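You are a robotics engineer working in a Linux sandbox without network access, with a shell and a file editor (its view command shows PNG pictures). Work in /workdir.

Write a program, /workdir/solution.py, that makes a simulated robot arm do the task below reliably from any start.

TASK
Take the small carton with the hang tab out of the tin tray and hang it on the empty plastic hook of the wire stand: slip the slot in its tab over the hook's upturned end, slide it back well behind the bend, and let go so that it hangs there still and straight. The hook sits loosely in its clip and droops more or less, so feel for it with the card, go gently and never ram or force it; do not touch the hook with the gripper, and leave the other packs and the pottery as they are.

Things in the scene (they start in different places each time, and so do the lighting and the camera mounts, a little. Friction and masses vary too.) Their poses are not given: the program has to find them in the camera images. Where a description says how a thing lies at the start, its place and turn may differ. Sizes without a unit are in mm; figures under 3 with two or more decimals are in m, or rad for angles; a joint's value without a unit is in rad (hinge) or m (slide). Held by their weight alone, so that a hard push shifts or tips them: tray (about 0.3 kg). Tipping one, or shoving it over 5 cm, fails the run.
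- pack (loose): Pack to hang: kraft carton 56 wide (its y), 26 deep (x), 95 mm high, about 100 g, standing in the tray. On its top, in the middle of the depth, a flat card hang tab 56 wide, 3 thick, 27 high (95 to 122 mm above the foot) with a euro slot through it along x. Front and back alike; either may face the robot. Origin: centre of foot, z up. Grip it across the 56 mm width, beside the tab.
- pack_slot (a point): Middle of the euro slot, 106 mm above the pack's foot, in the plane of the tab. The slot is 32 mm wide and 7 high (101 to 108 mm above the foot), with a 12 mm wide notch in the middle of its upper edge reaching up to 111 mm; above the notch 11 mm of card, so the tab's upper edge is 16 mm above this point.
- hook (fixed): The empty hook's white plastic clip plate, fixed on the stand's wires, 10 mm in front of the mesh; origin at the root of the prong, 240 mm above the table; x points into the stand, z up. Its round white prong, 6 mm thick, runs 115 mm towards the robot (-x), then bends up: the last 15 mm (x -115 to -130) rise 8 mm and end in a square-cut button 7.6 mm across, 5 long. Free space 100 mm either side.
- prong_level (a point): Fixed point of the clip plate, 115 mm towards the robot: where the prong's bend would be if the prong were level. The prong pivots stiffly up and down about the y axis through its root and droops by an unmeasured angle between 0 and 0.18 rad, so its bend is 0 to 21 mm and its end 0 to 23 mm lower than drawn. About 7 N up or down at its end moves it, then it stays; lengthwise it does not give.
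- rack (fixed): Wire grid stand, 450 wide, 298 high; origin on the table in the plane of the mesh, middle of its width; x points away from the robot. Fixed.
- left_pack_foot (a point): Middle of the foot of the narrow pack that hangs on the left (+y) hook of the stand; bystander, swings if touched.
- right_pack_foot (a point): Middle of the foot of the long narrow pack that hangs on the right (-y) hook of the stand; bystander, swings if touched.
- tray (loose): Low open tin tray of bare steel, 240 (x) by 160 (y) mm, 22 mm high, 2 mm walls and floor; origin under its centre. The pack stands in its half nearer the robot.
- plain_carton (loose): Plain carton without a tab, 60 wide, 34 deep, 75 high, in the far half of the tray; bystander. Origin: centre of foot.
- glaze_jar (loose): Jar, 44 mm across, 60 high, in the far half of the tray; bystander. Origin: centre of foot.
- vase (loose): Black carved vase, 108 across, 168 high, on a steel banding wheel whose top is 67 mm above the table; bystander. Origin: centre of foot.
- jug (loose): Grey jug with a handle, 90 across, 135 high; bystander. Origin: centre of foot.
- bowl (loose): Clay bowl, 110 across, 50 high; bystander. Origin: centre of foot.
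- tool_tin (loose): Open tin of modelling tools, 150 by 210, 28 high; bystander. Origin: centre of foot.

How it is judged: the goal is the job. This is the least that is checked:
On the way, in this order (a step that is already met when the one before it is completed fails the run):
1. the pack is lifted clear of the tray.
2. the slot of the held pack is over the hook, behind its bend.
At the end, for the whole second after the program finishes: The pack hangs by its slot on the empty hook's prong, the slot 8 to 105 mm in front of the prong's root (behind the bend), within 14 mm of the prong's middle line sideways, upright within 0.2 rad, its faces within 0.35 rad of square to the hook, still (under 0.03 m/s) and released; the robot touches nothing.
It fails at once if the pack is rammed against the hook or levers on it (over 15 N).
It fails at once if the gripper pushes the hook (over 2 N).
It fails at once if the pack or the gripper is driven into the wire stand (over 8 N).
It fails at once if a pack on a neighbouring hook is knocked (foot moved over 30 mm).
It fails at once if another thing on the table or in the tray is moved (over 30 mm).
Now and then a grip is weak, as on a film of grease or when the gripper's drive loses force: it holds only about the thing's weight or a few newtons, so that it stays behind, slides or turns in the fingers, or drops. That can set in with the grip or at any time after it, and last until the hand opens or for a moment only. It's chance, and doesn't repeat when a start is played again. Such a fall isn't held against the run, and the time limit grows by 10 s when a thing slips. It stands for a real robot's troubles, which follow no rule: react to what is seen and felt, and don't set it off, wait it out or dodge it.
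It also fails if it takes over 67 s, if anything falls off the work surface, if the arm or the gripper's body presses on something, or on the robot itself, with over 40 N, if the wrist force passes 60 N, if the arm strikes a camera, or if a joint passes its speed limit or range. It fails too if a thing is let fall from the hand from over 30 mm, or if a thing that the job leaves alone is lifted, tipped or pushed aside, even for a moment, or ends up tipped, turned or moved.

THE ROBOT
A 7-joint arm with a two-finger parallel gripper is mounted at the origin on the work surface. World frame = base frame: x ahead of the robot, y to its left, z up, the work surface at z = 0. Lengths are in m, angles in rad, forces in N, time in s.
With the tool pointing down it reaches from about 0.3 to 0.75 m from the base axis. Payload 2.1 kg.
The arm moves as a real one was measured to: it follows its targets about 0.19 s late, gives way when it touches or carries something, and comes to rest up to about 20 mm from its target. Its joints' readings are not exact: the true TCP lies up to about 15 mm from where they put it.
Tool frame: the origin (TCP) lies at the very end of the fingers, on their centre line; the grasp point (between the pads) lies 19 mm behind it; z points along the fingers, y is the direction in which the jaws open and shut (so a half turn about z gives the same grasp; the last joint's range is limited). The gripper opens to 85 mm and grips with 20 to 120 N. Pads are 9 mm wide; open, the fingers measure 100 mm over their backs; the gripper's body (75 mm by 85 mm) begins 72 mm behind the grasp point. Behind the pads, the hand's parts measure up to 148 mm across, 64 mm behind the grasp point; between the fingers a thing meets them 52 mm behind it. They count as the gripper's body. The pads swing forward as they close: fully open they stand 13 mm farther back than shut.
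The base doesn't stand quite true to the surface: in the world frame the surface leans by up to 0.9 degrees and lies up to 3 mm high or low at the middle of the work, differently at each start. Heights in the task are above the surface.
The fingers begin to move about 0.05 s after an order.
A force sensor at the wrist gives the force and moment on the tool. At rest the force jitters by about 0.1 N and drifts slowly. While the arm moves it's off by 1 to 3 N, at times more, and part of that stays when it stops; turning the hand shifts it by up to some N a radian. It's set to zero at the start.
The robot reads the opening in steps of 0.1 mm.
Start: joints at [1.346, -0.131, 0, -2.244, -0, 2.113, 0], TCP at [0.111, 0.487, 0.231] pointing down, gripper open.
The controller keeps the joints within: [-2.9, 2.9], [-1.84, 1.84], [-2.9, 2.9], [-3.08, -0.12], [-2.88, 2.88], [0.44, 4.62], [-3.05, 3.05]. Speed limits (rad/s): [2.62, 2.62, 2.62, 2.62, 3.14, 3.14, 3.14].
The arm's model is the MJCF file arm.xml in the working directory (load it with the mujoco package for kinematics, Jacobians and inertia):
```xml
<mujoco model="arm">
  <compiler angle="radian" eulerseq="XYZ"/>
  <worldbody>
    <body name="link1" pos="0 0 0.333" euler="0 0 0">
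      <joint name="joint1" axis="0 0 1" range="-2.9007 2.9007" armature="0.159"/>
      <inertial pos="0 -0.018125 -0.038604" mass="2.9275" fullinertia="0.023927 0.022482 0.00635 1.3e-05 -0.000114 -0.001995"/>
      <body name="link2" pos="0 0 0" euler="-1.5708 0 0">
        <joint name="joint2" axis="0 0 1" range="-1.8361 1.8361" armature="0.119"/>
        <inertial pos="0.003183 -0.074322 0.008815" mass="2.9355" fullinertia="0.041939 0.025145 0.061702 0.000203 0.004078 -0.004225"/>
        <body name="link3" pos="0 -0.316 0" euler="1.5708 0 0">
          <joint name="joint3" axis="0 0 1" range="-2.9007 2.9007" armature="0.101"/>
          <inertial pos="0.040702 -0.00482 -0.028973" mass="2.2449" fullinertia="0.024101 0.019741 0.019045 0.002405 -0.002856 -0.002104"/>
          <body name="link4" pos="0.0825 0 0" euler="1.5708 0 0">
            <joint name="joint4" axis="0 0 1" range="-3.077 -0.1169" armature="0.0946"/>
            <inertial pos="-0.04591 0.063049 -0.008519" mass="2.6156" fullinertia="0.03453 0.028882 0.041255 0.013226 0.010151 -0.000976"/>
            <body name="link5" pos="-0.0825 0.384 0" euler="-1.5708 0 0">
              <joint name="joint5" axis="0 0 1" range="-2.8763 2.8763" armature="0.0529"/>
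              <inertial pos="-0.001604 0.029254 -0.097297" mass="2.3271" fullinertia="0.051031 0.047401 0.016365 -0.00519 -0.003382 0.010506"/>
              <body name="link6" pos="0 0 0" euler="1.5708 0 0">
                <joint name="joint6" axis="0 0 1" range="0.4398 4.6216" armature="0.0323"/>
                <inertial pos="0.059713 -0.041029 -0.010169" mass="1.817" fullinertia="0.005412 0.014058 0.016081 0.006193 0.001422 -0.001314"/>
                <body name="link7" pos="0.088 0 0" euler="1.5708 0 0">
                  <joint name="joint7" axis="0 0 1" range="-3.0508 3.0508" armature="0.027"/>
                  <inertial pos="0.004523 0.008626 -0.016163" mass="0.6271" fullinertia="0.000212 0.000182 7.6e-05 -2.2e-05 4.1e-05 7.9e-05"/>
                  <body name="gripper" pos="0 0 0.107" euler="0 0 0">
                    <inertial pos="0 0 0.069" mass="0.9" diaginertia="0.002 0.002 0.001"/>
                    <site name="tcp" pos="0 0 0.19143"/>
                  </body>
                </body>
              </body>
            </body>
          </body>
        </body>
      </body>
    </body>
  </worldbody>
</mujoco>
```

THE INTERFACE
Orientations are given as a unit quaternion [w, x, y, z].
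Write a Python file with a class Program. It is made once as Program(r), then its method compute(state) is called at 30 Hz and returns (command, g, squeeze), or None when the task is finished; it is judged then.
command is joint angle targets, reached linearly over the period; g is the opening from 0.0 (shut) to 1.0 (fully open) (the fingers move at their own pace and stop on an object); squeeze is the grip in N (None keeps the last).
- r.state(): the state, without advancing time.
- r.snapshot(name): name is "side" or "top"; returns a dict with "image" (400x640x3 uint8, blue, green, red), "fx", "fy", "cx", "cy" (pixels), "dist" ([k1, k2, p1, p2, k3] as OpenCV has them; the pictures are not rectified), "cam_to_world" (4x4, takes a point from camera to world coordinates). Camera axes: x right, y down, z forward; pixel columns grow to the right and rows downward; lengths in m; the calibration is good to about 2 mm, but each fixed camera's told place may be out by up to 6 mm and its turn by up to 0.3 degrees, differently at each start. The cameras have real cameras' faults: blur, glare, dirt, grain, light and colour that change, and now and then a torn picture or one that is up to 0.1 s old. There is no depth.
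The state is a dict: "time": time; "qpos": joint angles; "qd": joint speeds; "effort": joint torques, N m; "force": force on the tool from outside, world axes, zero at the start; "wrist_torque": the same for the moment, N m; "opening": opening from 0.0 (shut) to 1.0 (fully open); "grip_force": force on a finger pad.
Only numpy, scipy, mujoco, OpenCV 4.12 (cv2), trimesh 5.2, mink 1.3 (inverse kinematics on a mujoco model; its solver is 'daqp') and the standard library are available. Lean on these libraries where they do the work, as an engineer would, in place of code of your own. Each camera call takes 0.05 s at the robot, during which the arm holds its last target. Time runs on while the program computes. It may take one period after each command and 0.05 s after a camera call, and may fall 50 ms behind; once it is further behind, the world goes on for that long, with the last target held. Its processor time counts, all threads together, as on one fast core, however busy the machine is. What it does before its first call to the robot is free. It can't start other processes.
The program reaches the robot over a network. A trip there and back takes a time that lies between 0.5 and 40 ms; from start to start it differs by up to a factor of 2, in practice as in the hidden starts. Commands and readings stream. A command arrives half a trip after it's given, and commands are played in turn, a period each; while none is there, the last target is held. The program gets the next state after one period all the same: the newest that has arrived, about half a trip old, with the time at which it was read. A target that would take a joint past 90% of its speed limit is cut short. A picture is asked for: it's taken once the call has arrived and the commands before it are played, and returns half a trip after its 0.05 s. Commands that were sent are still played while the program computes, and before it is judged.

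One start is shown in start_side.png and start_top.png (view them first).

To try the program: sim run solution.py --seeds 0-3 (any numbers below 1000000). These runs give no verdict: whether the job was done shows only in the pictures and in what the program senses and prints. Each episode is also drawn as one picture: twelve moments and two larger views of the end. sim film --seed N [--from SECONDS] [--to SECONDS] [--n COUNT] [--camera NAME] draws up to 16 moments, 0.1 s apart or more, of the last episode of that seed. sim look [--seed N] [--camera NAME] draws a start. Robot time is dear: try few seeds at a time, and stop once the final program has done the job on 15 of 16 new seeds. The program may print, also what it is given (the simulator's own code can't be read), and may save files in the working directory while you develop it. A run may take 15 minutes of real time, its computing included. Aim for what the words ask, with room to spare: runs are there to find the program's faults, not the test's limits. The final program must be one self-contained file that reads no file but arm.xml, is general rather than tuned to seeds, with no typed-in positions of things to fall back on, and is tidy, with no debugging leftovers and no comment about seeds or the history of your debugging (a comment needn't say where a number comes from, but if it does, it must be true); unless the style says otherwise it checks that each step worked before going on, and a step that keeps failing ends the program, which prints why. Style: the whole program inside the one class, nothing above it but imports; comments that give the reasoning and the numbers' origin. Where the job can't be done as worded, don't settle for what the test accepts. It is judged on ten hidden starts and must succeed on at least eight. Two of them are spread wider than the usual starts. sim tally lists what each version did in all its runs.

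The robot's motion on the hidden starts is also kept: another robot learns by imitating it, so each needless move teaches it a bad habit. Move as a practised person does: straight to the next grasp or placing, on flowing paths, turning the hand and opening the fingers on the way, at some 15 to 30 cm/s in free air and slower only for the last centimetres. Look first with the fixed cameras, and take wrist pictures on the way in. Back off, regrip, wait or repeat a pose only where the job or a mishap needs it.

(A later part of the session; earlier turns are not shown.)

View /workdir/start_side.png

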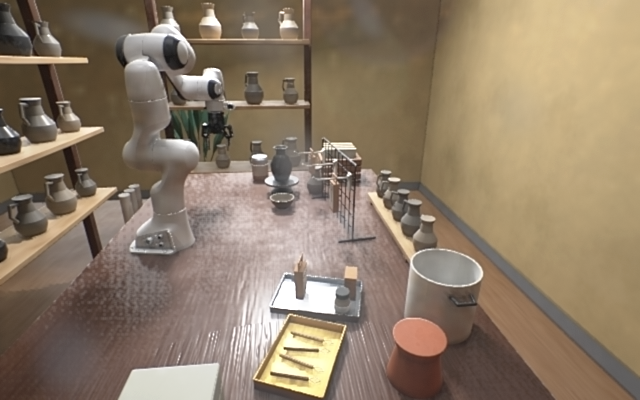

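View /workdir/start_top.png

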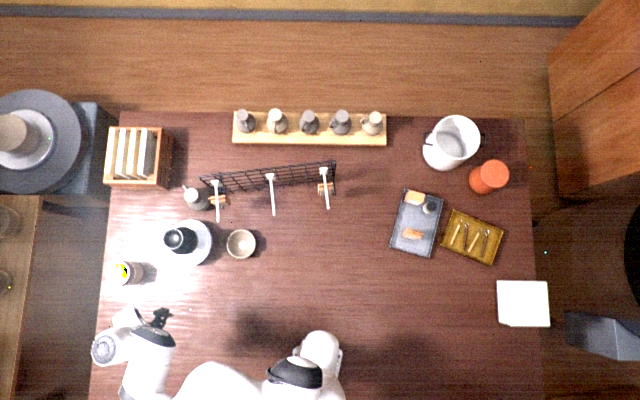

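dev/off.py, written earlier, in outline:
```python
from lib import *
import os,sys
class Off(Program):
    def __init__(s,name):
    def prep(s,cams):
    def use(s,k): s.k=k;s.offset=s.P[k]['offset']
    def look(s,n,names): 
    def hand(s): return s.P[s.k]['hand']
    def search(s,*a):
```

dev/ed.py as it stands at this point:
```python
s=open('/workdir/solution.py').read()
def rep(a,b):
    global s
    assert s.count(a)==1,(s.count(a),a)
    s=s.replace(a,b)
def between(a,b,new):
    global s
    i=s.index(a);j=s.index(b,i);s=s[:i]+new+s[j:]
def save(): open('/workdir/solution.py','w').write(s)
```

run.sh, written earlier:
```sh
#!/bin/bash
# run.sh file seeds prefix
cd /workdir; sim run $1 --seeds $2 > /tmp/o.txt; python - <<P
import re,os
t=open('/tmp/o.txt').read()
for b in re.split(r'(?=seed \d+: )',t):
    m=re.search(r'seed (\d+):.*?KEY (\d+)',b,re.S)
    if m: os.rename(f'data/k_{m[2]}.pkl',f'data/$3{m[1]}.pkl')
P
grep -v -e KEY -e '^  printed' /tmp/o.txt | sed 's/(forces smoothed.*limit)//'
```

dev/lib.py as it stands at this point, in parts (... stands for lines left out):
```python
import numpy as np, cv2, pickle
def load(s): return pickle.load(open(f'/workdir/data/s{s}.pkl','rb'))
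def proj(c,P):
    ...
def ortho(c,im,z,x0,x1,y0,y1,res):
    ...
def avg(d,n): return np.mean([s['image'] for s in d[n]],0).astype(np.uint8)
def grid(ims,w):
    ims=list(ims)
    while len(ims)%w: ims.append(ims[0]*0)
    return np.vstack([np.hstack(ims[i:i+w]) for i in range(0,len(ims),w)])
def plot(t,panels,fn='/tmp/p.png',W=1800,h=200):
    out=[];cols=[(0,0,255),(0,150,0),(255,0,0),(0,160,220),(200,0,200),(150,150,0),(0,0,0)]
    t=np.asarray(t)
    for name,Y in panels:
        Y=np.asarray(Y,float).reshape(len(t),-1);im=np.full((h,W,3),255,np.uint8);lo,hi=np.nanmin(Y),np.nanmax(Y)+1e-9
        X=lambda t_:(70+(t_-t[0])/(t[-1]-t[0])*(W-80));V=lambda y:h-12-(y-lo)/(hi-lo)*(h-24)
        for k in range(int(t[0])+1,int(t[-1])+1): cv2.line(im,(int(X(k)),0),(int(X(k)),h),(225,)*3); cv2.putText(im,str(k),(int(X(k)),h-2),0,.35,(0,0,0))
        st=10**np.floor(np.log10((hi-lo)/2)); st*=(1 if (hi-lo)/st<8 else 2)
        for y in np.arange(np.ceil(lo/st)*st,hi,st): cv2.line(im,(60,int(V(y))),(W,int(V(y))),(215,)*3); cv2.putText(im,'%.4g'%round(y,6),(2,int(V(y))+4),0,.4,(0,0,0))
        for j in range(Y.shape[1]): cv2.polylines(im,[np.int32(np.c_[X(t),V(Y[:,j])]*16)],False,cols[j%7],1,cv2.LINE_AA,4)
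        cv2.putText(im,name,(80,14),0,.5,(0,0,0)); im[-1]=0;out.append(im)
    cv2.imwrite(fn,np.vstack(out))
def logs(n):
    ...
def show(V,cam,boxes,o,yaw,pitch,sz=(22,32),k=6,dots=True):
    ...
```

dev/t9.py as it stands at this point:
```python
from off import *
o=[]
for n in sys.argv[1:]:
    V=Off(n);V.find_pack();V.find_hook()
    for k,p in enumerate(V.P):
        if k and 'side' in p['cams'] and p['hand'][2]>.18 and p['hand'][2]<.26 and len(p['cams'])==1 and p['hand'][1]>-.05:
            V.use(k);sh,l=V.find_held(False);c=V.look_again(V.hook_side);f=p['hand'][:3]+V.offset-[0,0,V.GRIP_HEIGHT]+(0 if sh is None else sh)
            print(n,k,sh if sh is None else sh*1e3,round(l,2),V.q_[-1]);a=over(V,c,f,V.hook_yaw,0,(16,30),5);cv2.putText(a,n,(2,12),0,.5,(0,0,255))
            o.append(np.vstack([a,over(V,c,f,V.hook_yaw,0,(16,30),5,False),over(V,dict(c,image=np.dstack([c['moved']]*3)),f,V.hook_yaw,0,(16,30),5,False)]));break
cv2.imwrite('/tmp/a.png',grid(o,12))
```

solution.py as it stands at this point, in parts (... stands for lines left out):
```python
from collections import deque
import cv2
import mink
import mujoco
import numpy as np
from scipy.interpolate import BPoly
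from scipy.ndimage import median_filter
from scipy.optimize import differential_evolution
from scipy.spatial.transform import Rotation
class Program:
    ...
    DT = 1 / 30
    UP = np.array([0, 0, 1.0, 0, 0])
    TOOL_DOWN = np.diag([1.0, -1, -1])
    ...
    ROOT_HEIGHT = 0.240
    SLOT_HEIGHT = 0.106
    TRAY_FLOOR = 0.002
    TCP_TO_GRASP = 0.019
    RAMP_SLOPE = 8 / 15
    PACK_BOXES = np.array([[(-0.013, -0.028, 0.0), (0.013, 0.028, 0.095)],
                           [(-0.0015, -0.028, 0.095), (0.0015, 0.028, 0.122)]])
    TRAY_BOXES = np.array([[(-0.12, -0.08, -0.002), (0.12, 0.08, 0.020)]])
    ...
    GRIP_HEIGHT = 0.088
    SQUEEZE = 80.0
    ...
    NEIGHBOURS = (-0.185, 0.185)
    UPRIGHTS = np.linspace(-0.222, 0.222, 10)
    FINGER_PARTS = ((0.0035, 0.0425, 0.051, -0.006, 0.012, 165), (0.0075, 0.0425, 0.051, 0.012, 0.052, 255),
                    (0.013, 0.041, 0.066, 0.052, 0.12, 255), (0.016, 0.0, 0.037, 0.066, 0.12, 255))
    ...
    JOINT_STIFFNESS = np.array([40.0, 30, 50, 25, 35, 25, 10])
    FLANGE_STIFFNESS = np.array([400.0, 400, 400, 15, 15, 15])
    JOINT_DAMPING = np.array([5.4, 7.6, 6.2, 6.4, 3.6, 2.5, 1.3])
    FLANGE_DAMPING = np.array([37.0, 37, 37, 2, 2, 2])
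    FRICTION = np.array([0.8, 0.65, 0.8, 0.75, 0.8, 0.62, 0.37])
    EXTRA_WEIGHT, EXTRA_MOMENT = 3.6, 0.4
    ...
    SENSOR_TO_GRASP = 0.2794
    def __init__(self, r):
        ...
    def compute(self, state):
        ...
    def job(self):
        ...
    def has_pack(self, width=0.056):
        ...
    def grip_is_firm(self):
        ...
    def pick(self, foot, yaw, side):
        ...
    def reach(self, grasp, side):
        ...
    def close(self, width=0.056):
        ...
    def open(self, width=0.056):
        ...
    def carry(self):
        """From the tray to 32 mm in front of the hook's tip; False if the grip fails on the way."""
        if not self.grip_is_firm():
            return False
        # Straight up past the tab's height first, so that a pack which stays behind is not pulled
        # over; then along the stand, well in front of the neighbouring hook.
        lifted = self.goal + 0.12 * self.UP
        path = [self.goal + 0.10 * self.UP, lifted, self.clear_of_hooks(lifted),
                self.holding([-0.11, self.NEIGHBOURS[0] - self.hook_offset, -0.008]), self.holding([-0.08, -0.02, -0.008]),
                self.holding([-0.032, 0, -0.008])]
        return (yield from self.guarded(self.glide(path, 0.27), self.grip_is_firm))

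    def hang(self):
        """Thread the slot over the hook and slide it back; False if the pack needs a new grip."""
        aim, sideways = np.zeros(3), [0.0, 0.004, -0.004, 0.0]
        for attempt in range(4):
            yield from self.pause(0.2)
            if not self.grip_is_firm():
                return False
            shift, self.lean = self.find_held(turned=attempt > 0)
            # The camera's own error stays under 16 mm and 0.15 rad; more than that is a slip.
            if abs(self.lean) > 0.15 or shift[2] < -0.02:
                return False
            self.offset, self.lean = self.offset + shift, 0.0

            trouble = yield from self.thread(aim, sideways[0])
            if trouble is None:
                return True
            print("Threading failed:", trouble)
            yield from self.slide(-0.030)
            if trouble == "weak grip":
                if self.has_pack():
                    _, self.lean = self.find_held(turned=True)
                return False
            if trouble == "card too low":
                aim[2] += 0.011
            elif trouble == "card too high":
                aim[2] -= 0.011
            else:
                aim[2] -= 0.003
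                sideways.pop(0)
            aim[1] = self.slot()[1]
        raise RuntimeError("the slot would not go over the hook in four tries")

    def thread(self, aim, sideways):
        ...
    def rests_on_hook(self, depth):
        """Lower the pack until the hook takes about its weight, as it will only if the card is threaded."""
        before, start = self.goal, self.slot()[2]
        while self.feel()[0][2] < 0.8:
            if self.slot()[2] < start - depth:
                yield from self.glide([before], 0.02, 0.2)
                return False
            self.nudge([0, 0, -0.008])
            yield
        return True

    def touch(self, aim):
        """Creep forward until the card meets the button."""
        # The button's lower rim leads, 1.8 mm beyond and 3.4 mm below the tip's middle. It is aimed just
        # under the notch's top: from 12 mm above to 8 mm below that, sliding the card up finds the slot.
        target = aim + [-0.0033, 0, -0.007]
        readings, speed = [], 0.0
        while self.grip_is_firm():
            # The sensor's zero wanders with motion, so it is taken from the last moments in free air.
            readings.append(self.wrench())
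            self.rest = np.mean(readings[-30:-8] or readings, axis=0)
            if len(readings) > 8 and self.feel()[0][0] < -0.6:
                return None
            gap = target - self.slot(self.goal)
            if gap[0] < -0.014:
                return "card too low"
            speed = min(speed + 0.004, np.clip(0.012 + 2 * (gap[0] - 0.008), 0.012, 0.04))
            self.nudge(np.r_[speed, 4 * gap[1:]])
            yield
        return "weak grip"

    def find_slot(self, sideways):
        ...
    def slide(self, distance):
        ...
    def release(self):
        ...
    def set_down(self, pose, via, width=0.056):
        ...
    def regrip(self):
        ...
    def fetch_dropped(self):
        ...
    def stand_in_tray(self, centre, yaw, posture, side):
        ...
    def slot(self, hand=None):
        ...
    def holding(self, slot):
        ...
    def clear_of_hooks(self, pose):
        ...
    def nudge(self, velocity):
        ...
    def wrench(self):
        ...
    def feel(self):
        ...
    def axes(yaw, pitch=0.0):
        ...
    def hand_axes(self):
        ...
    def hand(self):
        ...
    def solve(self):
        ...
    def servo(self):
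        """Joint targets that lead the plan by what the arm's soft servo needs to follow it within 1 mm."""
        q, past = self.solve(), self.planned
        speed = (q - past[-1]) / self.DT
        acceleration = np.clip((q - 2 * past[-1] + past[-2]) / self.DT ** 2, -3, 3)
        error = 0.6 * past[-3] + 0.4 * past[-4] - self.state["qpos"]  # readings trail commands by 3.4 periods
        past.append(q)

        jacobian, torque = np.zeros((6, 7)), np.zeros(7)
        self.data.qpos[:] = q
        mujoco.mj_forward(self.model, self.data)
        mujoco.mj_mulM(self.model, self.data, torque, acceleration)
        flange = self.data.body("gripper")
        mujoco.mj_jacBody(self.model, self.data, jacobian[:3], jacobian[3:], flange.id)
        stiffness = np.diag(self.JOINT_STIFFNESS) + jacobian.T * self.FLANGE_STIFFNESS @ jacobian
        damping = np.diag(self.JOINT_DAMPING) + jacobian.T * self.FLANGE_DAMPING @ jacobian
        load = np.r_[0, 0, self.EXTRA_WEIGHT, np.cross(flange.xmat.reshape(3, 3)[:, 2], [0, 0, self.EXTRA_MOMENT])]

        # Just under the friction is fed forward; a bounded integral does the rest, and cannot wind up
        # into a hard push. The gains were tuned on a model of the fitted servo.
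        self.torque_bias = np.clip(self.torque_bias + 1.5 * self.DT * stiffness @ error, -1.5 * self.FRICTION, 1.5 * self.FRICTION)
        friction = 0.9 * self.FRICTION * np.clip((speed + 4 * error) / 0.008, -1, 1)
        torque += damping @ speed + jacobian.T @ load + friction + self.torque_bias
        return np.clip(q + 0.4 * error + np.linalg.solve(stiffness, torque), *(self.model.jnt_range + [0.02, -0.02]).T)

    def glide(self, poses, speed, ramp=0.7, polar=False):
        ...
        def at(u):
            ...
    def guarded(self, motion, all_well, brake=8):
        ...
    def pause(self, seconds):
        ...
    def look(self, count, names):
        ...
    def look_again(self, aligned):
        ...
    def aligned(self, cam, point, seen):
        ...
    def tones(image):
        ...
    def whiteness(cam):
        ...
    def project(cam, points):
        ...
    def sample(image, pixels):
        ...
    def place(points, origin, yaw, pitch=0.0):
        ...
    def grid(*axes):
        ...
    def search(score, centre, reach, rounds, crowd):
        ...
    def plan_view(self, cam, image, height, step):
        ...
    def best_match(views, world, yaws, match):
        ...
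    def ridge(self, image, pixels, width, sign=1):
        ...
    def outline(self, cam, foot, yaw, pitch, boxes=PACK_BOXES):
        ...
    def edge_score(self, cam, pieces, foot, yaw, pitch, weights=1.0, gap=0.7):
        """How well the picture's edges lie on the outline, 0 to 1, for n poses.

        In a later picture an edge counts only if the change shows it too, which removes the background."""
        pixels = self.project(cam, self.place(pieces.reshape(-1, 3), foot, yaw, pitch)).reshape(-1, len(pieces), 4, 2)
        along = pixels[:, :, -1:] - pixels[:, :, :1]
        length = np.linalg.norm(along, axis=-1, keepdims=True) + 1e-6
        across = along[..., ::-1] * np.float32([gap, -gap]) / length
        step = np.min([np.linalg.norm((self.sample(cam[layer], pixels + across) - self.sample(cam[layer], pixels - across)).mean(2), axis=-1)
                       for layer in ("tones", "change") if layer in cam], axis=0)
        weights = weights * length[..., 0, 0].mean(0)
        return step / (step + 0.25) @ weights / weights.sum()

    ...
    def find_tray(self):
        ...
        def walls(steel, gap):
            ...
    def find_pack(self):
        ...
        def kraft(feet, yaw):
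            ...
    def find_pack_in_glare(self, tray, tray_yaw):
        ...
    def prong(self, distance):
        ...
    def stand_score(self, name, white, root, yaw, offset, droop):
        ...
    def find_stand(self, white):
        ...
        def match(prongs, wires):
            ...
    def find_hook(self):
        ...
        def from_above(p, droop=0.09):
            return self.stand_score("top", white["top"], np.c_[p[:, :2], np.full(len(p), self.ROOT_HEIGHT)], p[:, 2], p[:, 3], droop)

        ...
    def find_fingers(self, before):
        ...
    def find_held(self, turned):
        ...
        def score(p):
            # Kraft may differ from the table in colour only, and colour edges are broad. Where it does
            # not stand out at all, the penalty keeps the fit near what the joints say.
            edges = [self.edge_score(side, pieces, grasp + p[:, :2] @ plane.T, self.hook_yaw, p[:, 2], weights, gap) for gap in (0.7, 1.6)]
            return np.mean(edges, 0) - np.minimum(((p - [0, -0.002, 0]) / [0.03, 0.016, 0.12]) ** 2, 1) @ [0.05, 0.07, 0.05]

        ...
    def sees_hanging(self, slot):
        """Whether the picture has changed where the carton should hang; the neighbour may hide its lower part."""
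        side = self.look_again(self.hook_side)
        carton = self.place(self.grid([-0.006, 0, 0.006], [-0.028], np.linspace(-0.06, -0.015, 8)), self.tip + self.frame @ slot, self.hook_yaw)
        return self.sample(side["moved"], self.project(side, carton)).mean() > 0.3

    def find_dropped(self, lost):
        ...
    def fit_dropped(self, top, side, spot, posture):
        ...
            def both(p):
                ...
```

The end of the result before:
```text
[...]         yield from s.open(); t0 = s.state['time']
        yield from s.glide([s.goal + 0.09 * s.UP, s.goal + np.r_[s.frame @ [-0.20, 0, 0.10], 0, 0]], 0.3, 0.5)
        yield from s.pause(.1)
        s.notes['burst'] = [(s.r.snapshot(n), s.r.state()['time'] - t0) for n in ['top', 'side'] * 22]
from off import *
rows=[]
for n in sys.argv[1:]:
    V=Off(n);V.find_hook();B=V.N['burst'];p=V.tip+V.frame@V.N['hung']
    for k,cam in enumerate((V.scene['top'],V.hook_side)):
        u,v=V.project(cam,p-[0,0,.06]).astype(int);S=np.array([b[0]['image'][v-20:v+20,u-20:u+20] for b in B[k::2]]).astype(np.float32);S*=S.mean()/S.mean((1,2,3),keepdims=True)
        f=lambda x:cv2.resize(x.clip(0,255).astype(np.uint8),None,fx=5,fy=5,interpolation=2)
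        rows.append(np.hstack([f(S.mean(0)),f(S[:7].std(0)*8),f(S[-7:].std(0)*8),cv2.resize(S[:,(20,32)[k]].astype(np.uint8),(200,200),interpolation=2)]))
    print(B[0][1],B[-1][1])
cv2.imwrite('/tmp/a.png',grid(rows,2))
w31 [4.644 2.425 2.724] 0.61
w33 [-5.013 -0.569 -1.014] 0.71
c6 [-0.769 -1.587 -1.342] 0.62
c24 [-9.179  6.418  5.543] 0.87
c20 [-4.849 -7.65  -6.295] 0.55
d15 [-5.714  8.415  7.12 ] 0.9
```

```bash
cd /workdir/dev; cat > t16.py <<'E'
from off import *
import matplotlib;matplotlib.use('Agg');import matplotlib.pyplot as plt
fig,ax=plt.subplots(4,2,figsize=(12,9))
for i,n in enumerate(sys.argv[1:]):
    V=Off(n);V.find_hook();B=V.N['burst'];p=V.tip+V.frame@V.N['hung']
    for k,(cam,dz,w,h) in enumerate(((V.scene['top'],.06,14,14),(V.hook_side,.055,8,10))):
        u,v=V.project(cam,p-[0,0,dz]).astype(int);S=np.array([cv2.GaussianBlur(b[0]['image'].astype(np.float32),(0,0),1)[v-h:v+h,u-w:u+w] for b in B[k::2]])
        t=np.array([b[1] for b in B[k::2]]);M=np.median(S,0);var=(S-M)
        gy,gx=np.gradient(M,axis=(0,1));A=np.c_[gx.ravel(),gy.ravel(),M.ravel(),np.ones(M.size)]
        d=np.linalg.lstsq(A,var.reshape(len(S),-1).T,rcond=None)[0][:2]
        s=np.linalg.norm(V.project(cam,p+[.01,0,0])-V.project(cam,p))/10
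        ax[i,k].plot(t,d.T/s,'.-');ax[i,k].set_title(f'{n} {("top","side")[k]} mm (u,v)');ax[i,k].set_ylim(-3,3);ax[i,k].grid()
plt.tight_layout();plt.savefig('/tmp/p.png',dpi=80)
E
python t16.py w31 w32 w33 w34
```

View /tmp/p.png

```text
Traceback (most recent call last):
  File "/workdir/dev/t16.py", line 2, in <module>
    import matplotlib;matplotlib.use('Agg');import matplotlib.pyplot as plt
    ^^^^^^^^^^^^^^^^^
ModuleNotFoundError: No module named 'matplotlib'
```

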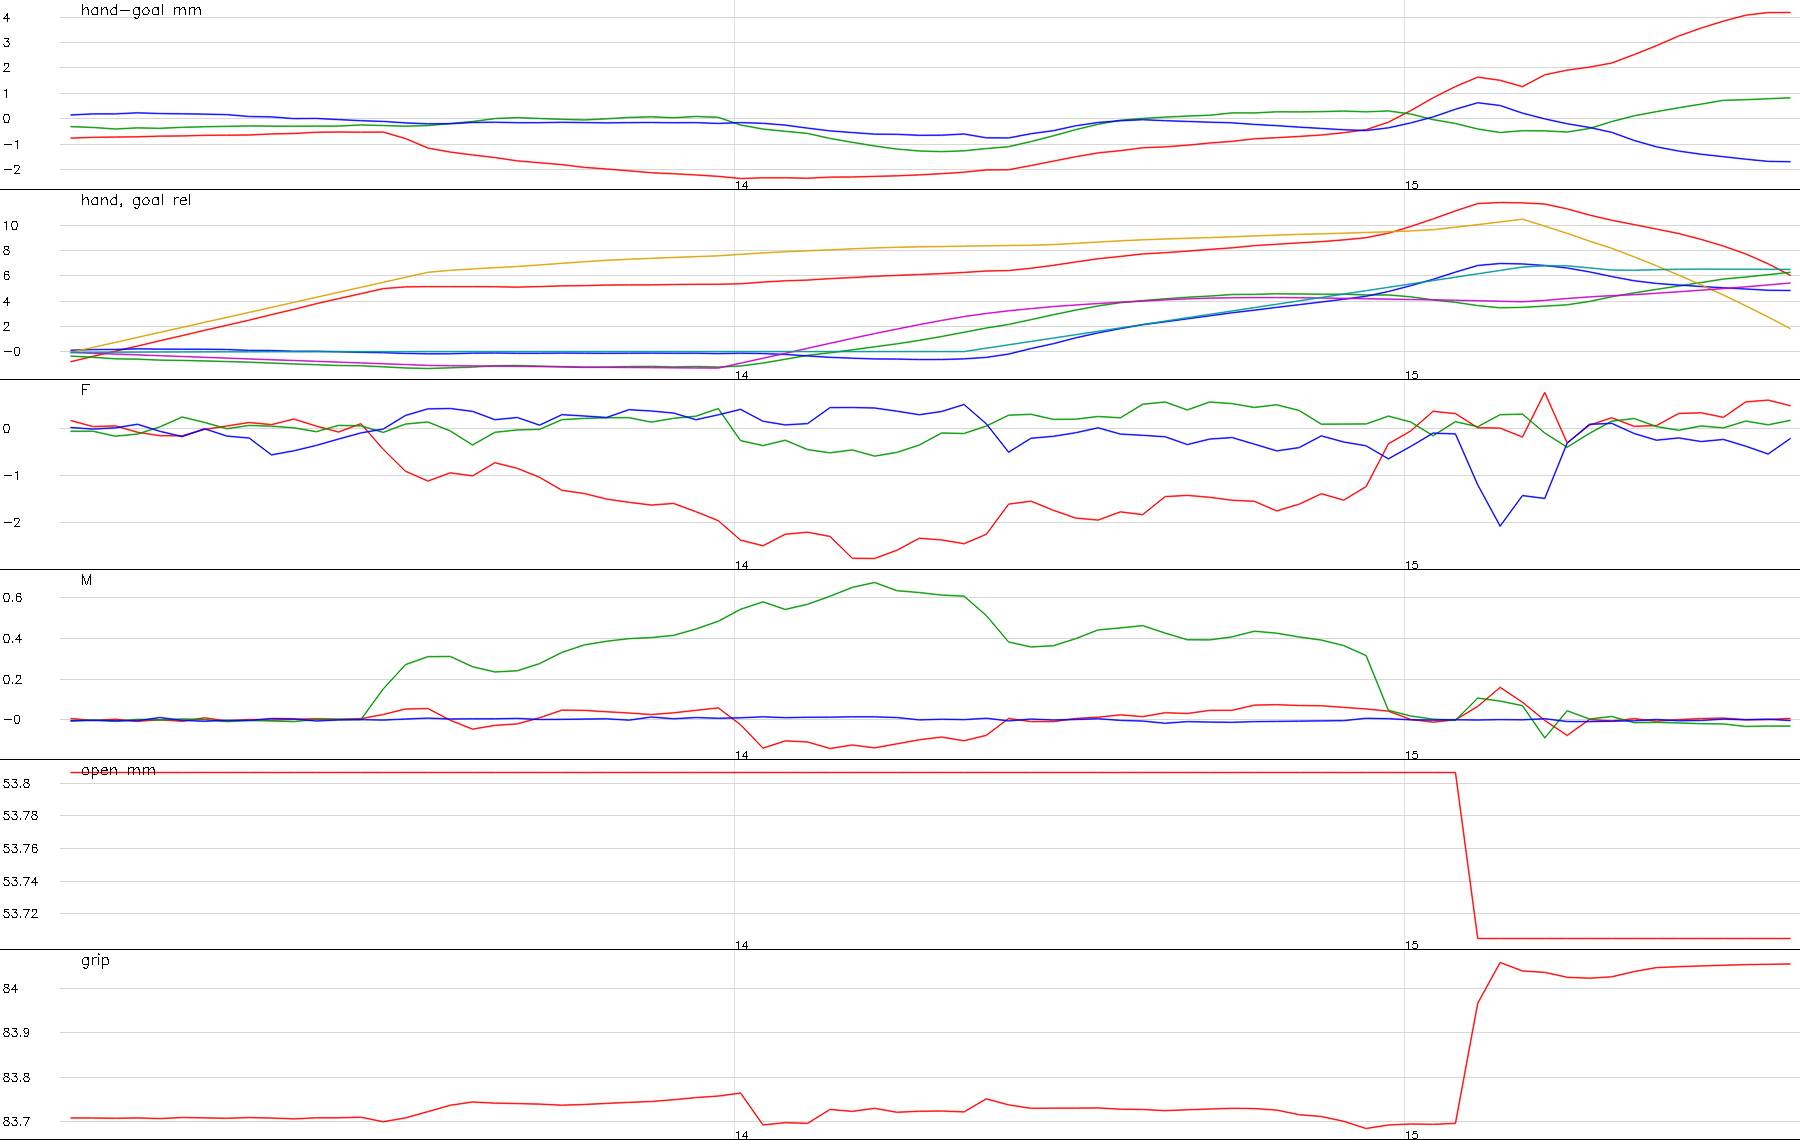

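```bash
cd /workdir/dev; sed -i -e '/matplotlib/d' -e '/plt\./d' -e "s/        ax\[i,k\].plot.*/        print(n,('top','side')[k],np.round(t[[0,-1]],2));print(np.round(d\/s,1))/" t16.py; python t16.py w31 w32 w33 w34
```

```text
w31 top [1.47 4.01]
[[-0.2 -0.   0.2 -0.1 -0.  -0.  -0.1  0.   0.   0.1 -0.   0.  -0.1  0.  -0.  -0.1 -0.   0.   0.1 -0.  -0.  -0.1]
 [ 0.3  0.3  0.  -0.3  0.1  0.1  0.1 -0.1  0.1  0.1 -0.  -0.  -0.   0.1 -0.2  0.2  0.1 -0.2 -0.1  0.1 -0.1  0. ]]
w31 side [1.52 4.07]
[[-0.2 -0.2  0.2  0.1 -0.  -0.   0.2  0.  -0.   0.   0.   0.  -0.   0.   0.  -0.  -0.  -0.  -0.  -0.   0.  -0. ]
 [-0.  -0.1  0.1  0.1 -0.  -0.   0.1  0.  -0.   0.  -0.  -0.  -0.   0.  -0.   0.  -0.   0.  -0.  -0.   0.  -0. ]]
w32 top [1.47 4.26]
[[-0.   0.   0.  -0.  -0.1 -0.1 -0.  -0.  -0.1 -0.   0.   0.1  0.1  0.   0.   0.  -0.  -0.  -0.  -0.  -0.   0. ]
 [-0.2 -0.1 -0.1 -0.   0.3  0.6  0.6  0.6  0.6  0.3  0.  -0.2 -0.3 -0.3 -0.1 -0.   0.2  0.4  0.5  0.6  0.5  0.3]]
w32 side [1.53 4.32]
[[ 0.1 -0.2  0.1  0.  -0.3 -0.   0.   0.   0.   0.1  0.1  0.1  0.1  0.1  0.   0.   0.   0.  -0.   0.   0.   0.1]
 [ 0.1  0.1  0.1  0.   0.  -0.1 -0.1 -0.1 -0.1 -0.  -0.   0.   0.   0.   0.   0.  -0.  -0.1 -0.1 -0.1 -0.1 -0.1]]
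w33 top [1.47 4.28]
[[ 0.   0.   0.   0.  -0.   0.  -0.  -0.  -0.  -0.  -0.  -0.   0.   0.   0.   0.   0.   0.  -0.  -0.  -0.  -0. ]
 [ 0.2  0.2  0.1  0.1 -0.  -0.  -0.  -0.   0.   0.   0.1  0.2  0.2  0.2  0.2  0.1  0.  -0.  -0.  -0.1  0.   0.1]]
w33 side [1.53 4.35]
[[-0.   0.1  0.3  0.3  0.2  0.1 -0.  -0.2 -0.3 -0.3 -0.3 -0.2 -0.   0.1  0.3  0.3  0.2  0.1  0.  -0.1 -0.2 -0.3]
 [-0.3 -0.   0.2  0.3  0.2 -0.  -0.2 -0.4 -0.7 -0.8 -0.8 -0.7 -0.4 -0.1  0.1  0.2  0.2  0.  -0.2 -0.4 -0.6 -0.8]]
w34 top [1.47 4.21]
[[ 0.   0.1  0.   0.  -0.  -0.  -0.  -0.  -0.  -0.  -0.  -0.  -0.  -0.   0.   0.  -0.  -0.   0.  -0.  -0.  -0. ]
 [ 0.1 -0.1 -0.1 -0.1 -0.1 -0.  -0.1 -0.  -0.1  0.   0.1  0.1  0.1  0.1  0.   0.  -0.1  0.  -0.  -0.   0.  -0.1]]
w34 side [1.53 4.27]
[[ 0.  -0.1 -0.2 -0.2 -0.   0.  -0.2  0.  -0.  -0.  -0.  -0.   0.   0.   0.  -0.   0.   0.   0.   0.   0.   0. ]
 [ 0.   0.   0.1  0.1 -0.   0.   0.1  0.   0.  -0.  -0.   0.  -0.  -0.   0.   0.  -0.  -0.   0.   0.  -0.   0. ]]
```

```bash
cd /workdir/dev; python - <<'E'
from ed import *
rep("# The camera's own error stays under 16 mm and 0.15 rad; more than that is a slip.","# The shift includes up to 16 mm of camera and arm error; a pack lower than that, or leaning, has slipped.")
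rep('''        path = [self.goal + 0.10 * self.UP, lifted, self.clear_of_hooks(lifted),
                self.holding([-0.11, self.NEIGHBOURS[0] - self.hook_offset, -0.008]), self.holding([-0.08, -0.02, -0.008]),
                self.holding([-0.032, 0, -0.008])]
''','''        approach = [(-0.11, self.NEIGHBOURS[0] - self.hook_offset), (-0.08, -0.02), (-0.032, 0)]
        path = [self.goal + 0.10 * self.UP, lifted, self.clear_of_hooks(lifted)]
        path += [self.holding([x, y, -0.008]) for x, y in approach]
''')
rep('''        self.torque_bias = np.clip(self.torque_bias + 1.5 * self.DT * stiffness @ error, -1.5 * self.FRICTION, 1.5 * self.FRICTION)
''','''        bound = 1.5 * self.FRICTION
        self.torque_bias = np.clip(self.torque_bias + 1.5 * self.DT * stiffness @ error, -bound, bound)
''')
rep('''        step = np.min([np.linalg.norm((self.sample(cam[layer], pixels + across) - self.sample(cam[layer], pixels - across)).mean(2), axis=-1)
                       for layer in ("tones", "change") if layer in cam], axis=0)
''','''        steps = [self.sample(cam[layer], pixels + across) - self.sample(cam[layer], pixels - across)
                 for layer in ("tones", "change") if layer in cam]
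        step = np.linalg.norm(np.mean(steps, axis=3), axis=-1).min(0)
''')
rep('''            return self.stand_score("top", white["top"], np.c_[p[:, :2], np.full(len(p), self.ROOT_HEIGHT)], p[:, 2], p[:, 3], droop)
''','''            roots = np.c_[p[:, :2], np.full(len(p), self.ROOT_HEIGHT)]
            return self.stand_score("top", white["top"], roots, p[:, 2], p[:, 3], droop)
''')
rep('''            edges = [self.edge_score(side, pieces, grasp + p[:, :2] @ plane.T, self.hook_yaw, p[:, 2], weights, gap) for gap in (0.7, 1.6)]
''','''            places = grasp + p[:, :2] @ plane.T
            edges = [self.edge_score(side, pieces, places, self.hook_yaw, p[:, 2], weights, gap) for gap in (0.7, 1.6)]
''')
rep('''        carton = self.place(self.grid([-0.006, 0, 0.006], [-0.028], np.linspace(-0.06, -0.015, 8)), self.tip + self.frame @ slot, self.hook_yaw)
''','''        flank = self.grid([-0.006, 0, 0.006], [-0.028], np.linspace(-0.06, -0.015, 8))
        carton = self.place(flank, self.tip + self.frame @ slot, self.hook_yaw)
''')
save()
E
cat > t17.py <<'E'
from off import *
from multiprocessing import Pool
def f(n):
    V=Off(n);V.find_hook()
    if 'hung' not in V.N: return n
    V.k=len(V.P)-1;side=V.look_again(V.hook_side)
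    flank = V.grid([-0.006, 0, 0.006], [-0.028], np.linspace(-0.06, -0.015, 8))
    g=lambda s:V.sample(side['moved'],V.project(side,V.place(flank,V.tip+V.frame@s,V.hook_yaw))).mean()
    return f"{n} hung {g(V.N['hung']):.2f} empty {g(V.N['hung']+[-.05,0,0]):.2f}"
print(*Pool(4).map(f,[f'c{i}' for i in list(range(4,12))+list(range(20,31))]),sep='\n')
E
python t17.py; python t9.py c2{0,1,2,3,4,5,7,8,9} c30 w31 w33; cd ..; cat solution.py dev/devlog.py dev/drop.py > dev/cur.py; dev/run.sh dev/cur.py 15,17,18 d
```

```text
c4 hung 0.52 empty 0.19
c5 hung 0.78 empty 0.07
c6 hung 0.66 empty 0.14
c7 hung 0.67 empty 0.08
c8 hung 0.40 empty 0.39
c9 hung 0.48 empty 0.08
c10 hung 0.41 empty 0.12
c11 hung 0.51 empty 0.46
c20 hung 0.55 empty 0.20
c21 hung 0.42 empty 0.22
c22 hung 0.48 empty 0.11
c23 hung 0.64 empty 0.31
c24 hung 0.43 empty 0.09
c25 hung 0.39 empty 0.20
c26 hung 0.70 empty 0.17
c27 hung 0.42 empty 0.14
c28 hung 0.64 empty 0.10
c29 hung 0.36 empty 0.11
c30 hung 0.61 empty 0.08
c20 2 [ 4.642 -0.133  2.641] -0.02 0.75
c21 2 [-1.659 -0.209  3.678] 0.0 0.64
c22 2 [-3.013  0.158 -0.004] 0.02 0.7
c23 2 [-3.66  -0.046  0.455] -0.0 0.69
c24 2 [-5.38   0.273 -8.146] 0.05 0.49
c25 2 [-10.524   0.841  -0.323] 0.02 0.58
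c27 2 [-8.848 -0.517 -3.342] -0.02 0.53
c28 2 [-8.985 -0.179 -4.954] -0.02 0.55
c29 2 [-5.341  0.881  6.327] 0.03 0.53
c30 2 [-7.91   0.034 -3.735] 0.01 0.64
w31 2 [-2.717  0.439 -7.444] -0.01 0.5
w33 2 [-6.679  0.054  1.57 ] -0.0 0.41
seed 15: ran (32.53 s, 2.53 s of it while the program computed)
  peaks : {'wrist_N': 4.68, 'joint_speed': 0.28}
    0.5 tip [555.57 187.9  246.79] 0.0 0.01 pack [ 457.86 -297.65] -0.07 [0.77, 0.77, 0.86, 4.01, 1.59, 4.02]
    6.0 fingers [-5.71  8.41  7.12]
    8.3 closed 53.4 83.83 first 55.03
    drop after 1.1999999999999993
    The pack is not in the hand: looking for it.
    17.1 fingers [-7.12  5.27  5.29]
    19.3 closed 53.3 83.8 first 64.97
    21.9 held [-2.59 -0.01 -0.18] -0.02 0.2
    26.0 touch [-4.84 -0.09 -7.12] moved [ 4.59 -2.89 15.65] None
    28.5 slid [60.68  0.65 -7.47] [0.66 0.41 1.72] True grip 84.13
    The pack hangs on the hook.
seed 17: ran (63.67 s, 2.73 s of it while the program computed)
  peaks : {'wrist_N': 14.03, 'joint_speed': 0.52}
    0.5 tip [505.56 125.84 233.49] -0.17 0.11 pack [ 470.65 -313.33] 0.22 [0.67, 0.67, 0.78, 2.68, 1.75, 2.67]
    5.8 fingers [-9.54  4.31  3.26]
    8.0 closed 53.3 84.06 first 74.52
    drop after 1.0
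    The pack is not in the hand: looking for it.
    16.7 fingers [-8.39  8.97  7.89]
    19.0 closed 52.79 83.07 first 71.98
    29.6 fingers [-8.7   5.32  4.28]
    31.9 closed 52.99 87.76 first 69.34
    35.2 held [-18.64   3.24   2.44] 0.01 0.56
    38.0 touch [-7.51 -0.19 -7.01] moved [ 0.81 -2.03 -0.49] None
    38.3 slid [ 4.51 -0.79 -2.24] [1.04 1.31 1.96] True grip 88.35
    Threading failed: card too low
    40.8 slid [-28.82  -0.05  -0.56] [0.16 0.08 0.7 ] True grip 88.38
    41.2 held [-0.22  0.04 -7.85] 0.02 0.66
    44.4 touch [ 0.54 -2.39  3.14] moved [ 2.93  0.17 -0.79] None
    44.8 slid [ 3.54 -0.31 -1.94] [1.09 0.32 3.3 ] True grip 88.62
    Threading failed: card too low
    47.3 slid [-28.65  -0.65  -0.06] [0.63 0.49 0.76] True grip 88.74
    47.7 held [-0.3   0.05 -3.03] 0.0 0.69
    52.1 touch [-19.47  -3.4   13.65] moved [ 0.58 -4.64 21.16] card too high
    Threading failed: card too high
    53.4 slid [-28.2   -0.5    5.69] [2.22 0.08 0.95] True grip 88.7
    53.8 held [ 1.46 -0.25  1.04] 0.02 0.67
    56.5 touch [-6.17 -8.61  4.03] moved [ 0.58  0.55 -0.28] None
    56.8 slid [ 3.41  0.22 -2.08] [0.85 0.5  1.93] True grip 88.62
    59.5 slid [ 6.114e+01 -5.000e-02 -3.790e+00] [0.22 0.13 1.87] True grip 88.79
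    The pack hangs on the hook.
seed 18: ran (44.13 s, 1.96 s of it while the program computed)
  peaks : {'wrist_N': 13.53, 'joint_speed': 0.67}
    0.5 tip [553.34  63.65 224.29] 0.02 0.18 pack [ 518.99 -324.12] -0.39 [0.66, 0.65, 0.77, 3.2, 1.65, 3.22]
    6.2 fingers [-5.15  3.72  2.4 ]
    8.3 closed 53.4 83.97 first 74.52
    drop after 0.8000000000000007
    The pack is not in the hand: looking for it.
    16.9 fingers [-6.3   3.6   3.21]
    19.1 closed 52.79 82.98 first 74.52
    29.5 fingers [-2.95  3.95  2.88]
    31.7 closed 53.4 83.43 first 61.73
    34.7 held [-18.93  -0.42  -4.3 ] 0.01 0.58
    37.7 touch [-15.8   -0.21  -6.88] moved [ 4.24 -4.8   6.91] None
    40.2 slid [61.13  0.18  3.23] [1.55 0.49 3.21] True grip 84.41
    The pack hangs on the hook.
seed 15 drawn, picture: /workdir/pics/film_104_15.png
seed 17 drawn, picture: /workdir/pics/film_104_17.png
seed 18 drawn, picture: /workdir/pics/film_104_18.png
3 run
```

```bash
cd /workdir/dev; python pl.py d17 37 40 /tmp/p1.png; python pl.py d17 43.5 46.5 /tmp/p2.png; cat pl.py; python - <<'E'
import cv2,numpy as np
cv2.imwrite('/tmp/p.png',np.hstack([cv2.resize(cv2.imread(f'/tmp/p{i}.png'),None,fx=.55,fy=.9,interpolation=3) for i in (1,2)]))
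E
```

View /tmp/p.png

View /workdir/pics/film_104_17.png

```text
[('press', 37.12), ('slide', 37.95), ('press', 43.67), ('slide', 44.44), ('press', 48.48), ('slide', 52.08), ('press', 55.91), ('slide', 56.48)]
[('press', 37.12), ('slide', 37.95), ('press', 43.67), ('slide', 44.44), ('press', 48.48), ('slide', 52.08), ('press', 55.91), ('slide', 56.48)]
from lib import *
import sys
L,P=logs(sys.argv[1]);t=L['time'];m=(t>float(sys.argv[2]))&(t<float(sys.argv[3]) if len(sys.argv)>3 else True)
print([(str(L['tag'][i]),round(float(t[i]),2)) for i in range(1,len(t)) if L['tag'][i]!=L['tag'][i-1]])
g=np.roll(L['goal'],3,0);h=L['hand'];i0=np.argmax(m)
plot(t[m],[('hand-goal mm',((h-g)[m,:3]*1e3).clip(-10,10)),('hand, goal rel',np.c_[h[m,:3]-g[i0,:3],g[m,:3]-g[i0,:3]]*1e3),('F',L['force'][m]-L['force'][i0:i0+6].mean(0)),('M',L['wrist_torque'][m]-L['wrist_torque'][i0:i0+6].mean(0)),('open mm',L['opening'][m]*85),('grip',L['grip_force'][m])],sys.argv[4] if len(sys.argv)>4 else '/tmp/p.png',h=190)
```

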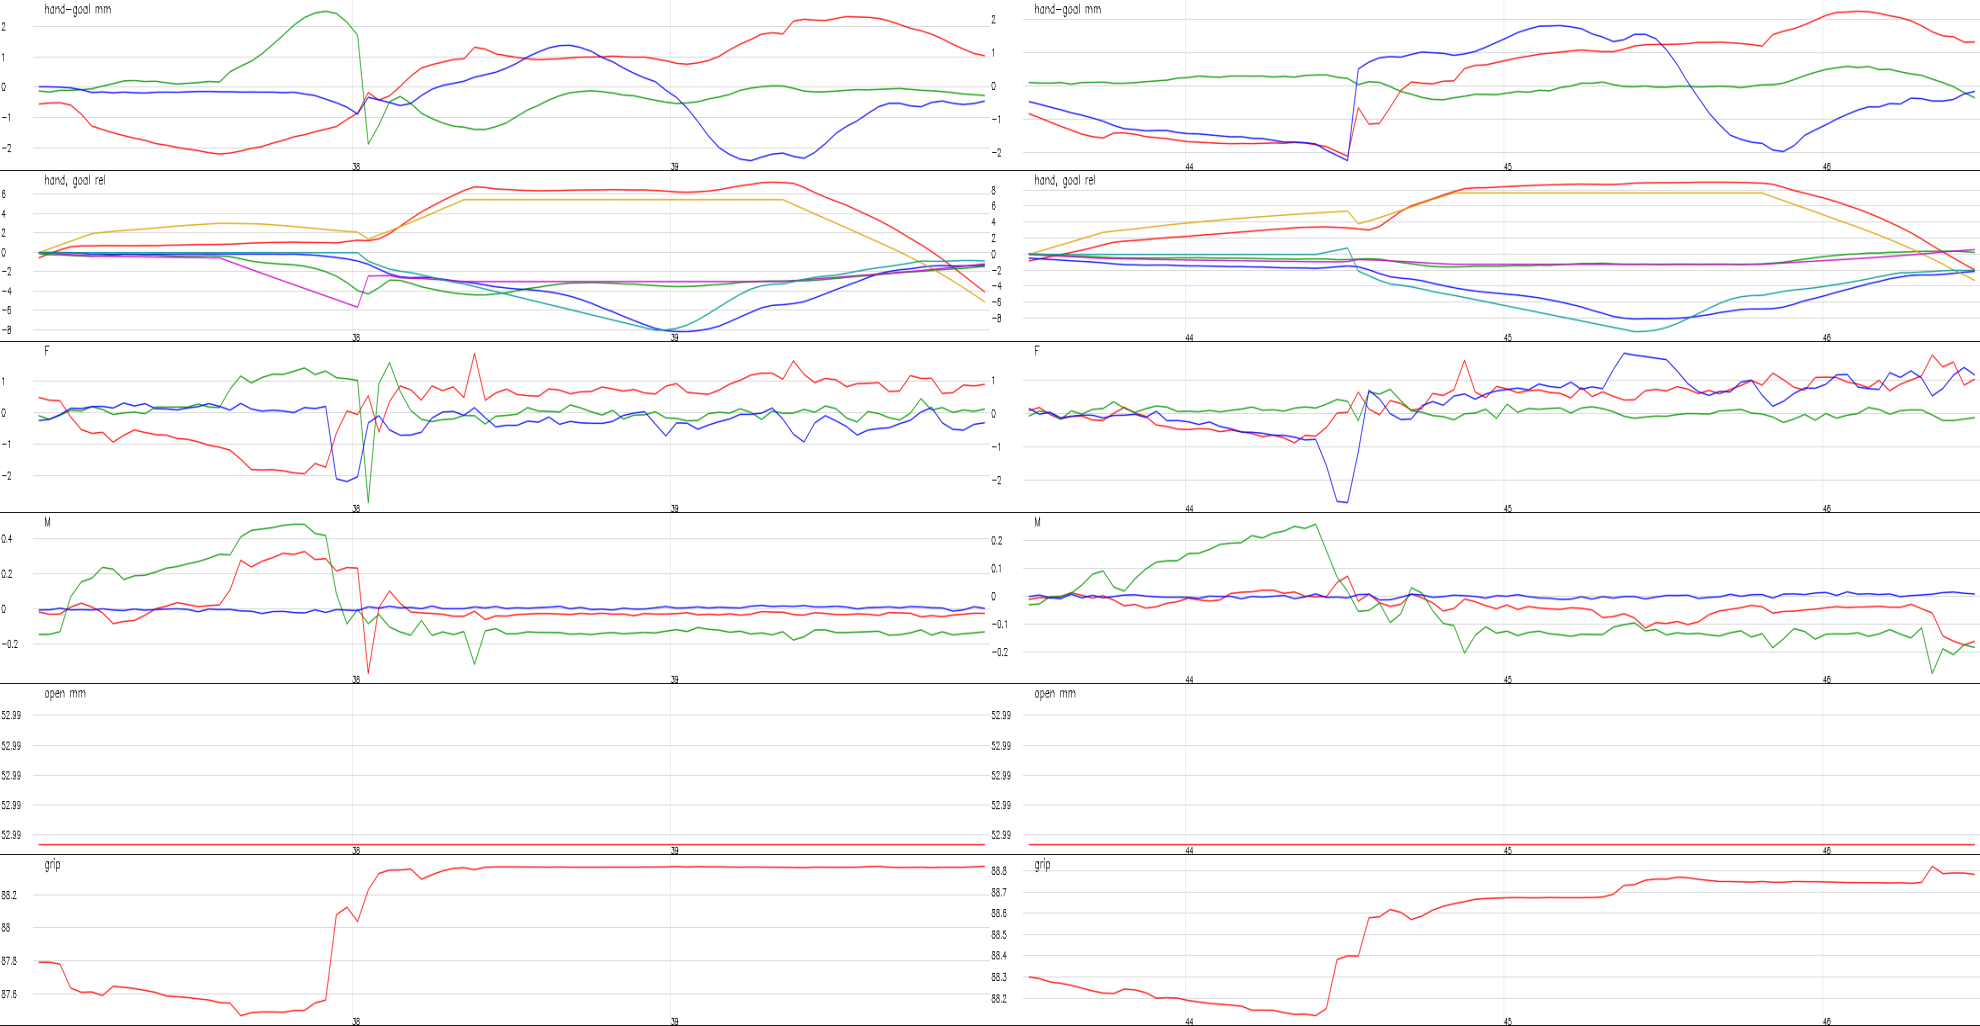

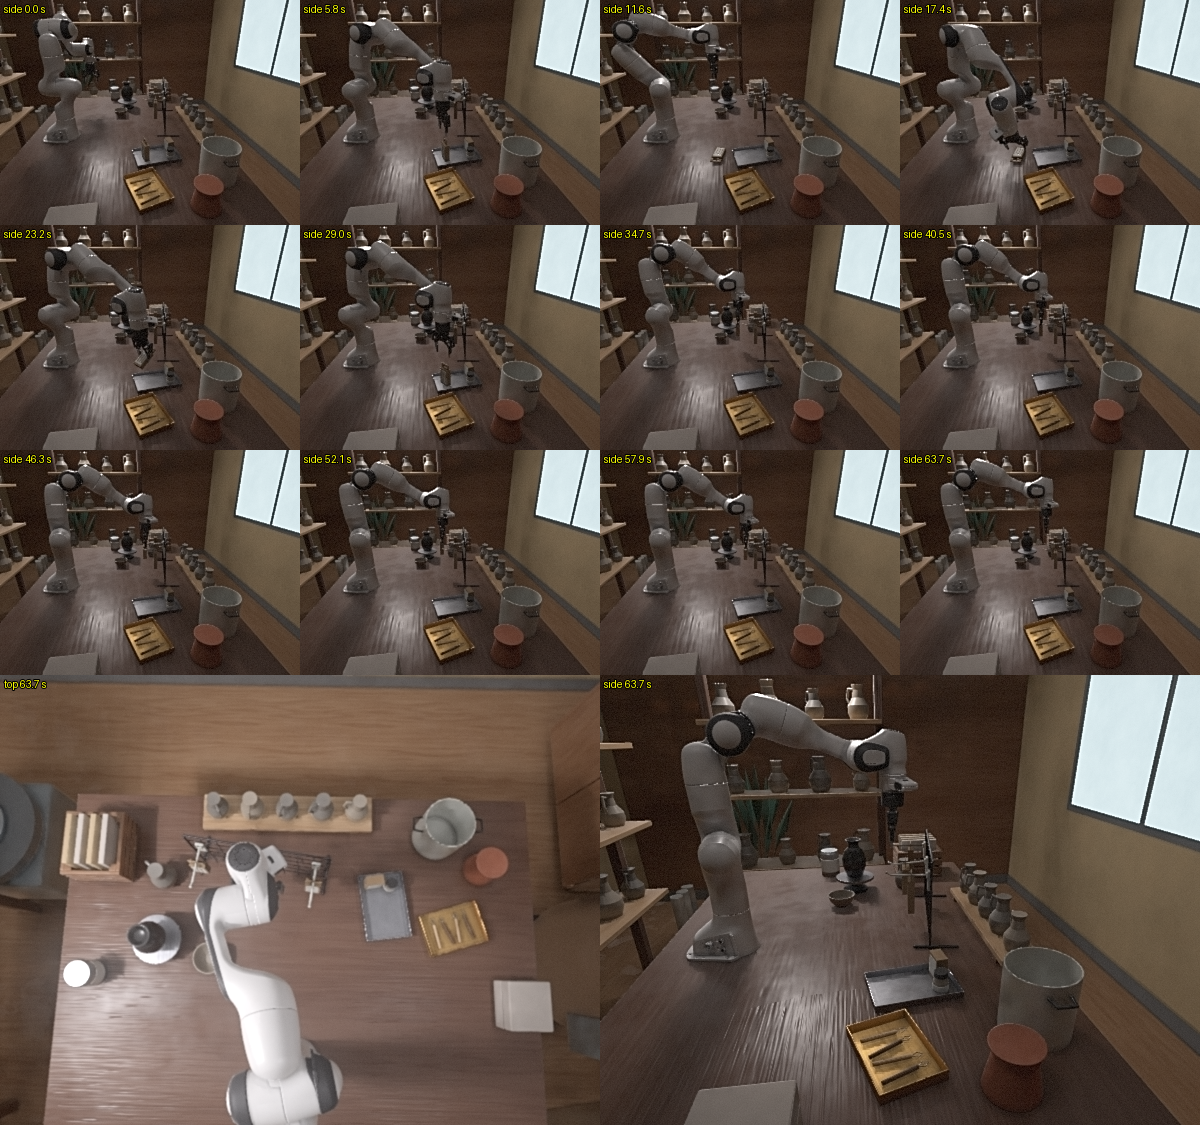

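```bash
cd /workdir/dev; python - <<'E'
from ed import *
between("        before, start = self.goal, self.slot()[2]\n","    def touch(self, aim)",'''        before, start = self.goal, self.slot()[2]
        # The step is measured against the readings on the way down, since the sensor's zero wanders.
        readings = [self.feel()[0][2]]
        while len(readings) < 4 or readings[-1] - np.median(readings) < 0.7:
            if self.slot()[2] < start - depth:
                yield from self.glide([before], 0.02, 0.2)
                return False
            self.nudge([0, 0, -0.008])
            yield
            readings.append(self.feel()[0][2])
        return True

''')
save()
E
cat > t18.py <<'E'
from off import *
from multiprocessing import Pool
def f(n):
    V=Off(n);V.find_hook()
    V.k=len(V.P)-1;side=V.look_again(V.hook_side);s=V.N['hung']
    flank = V.grid([-0.006, 0, 0.006], [-0.028], np.linspace(-0.06, -0.015, 8))
    uv=V.project(side,V.place(flank,V.tip+V.frame@s,V.hook_yaw))[0];u,v=uv.mean(0).astype(int)
    cr=lambda x:x[v-22:v+26,u-20:u+20]
    a=cv2.resize(np.vstack([cr(side['image'])*1.3,np.dstack([255*cr(side['moved'])]*3)]).clip(0,255).astype(np.uint8),None,fx=4,fy=4,interpolation=2)
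    for w in uv: cv2.circle(a,tuple(((w-[u-20,v-22-48]+.5)*4).astype(int)),1,(0,0,255),-1)
    cv2.putText(a,n,(2,12),0,.5,(0,255,0));return a
cv2.imwrite('/tmp/a.png',grid(Pool(4).map(f,[f'c{i}' for i in list(range(4,12))+list(range(20,31))]+['d17']),10))
E
python t18.py
python - <<'E'
from lib import *
for n,a,b in (('d17',38.3,39.0),('d17',44.8,45.45),('d17',56.8,57.4)):
    L,P=logs(n);t=L['time'];f=L['force'][(t>a)&(t<b),2];print(np.round([f[i]-np.median(f[:i+1]) for i in range(len(f))],2))
E
```

View /tmp/a.png

```text
[ 0.   -0.06  0.12 -0.14 -0.37 -0.28 -0.24 -0.05 -0.03  0.07 -0.1  -0.01
 -0.05 -0.05 -0.04  0.01  0.19  0.26  0.31 -0.08 -0.46]
[ 0.    0.14  0.06 -0.05  0.06  0.12  0.13  0.18  0.12  0.25  0.13  0.08
  0.23  0.01  0.08  0.02  0.6   1.07  1.01  0.96]
[ 0.    0.13  0.02  0.29 -0.18 -0.21  0.   -0.04  0.    0.01  0.09  0.22
  0.21  0.44  0.72  1.23  1.49  1.85]
```

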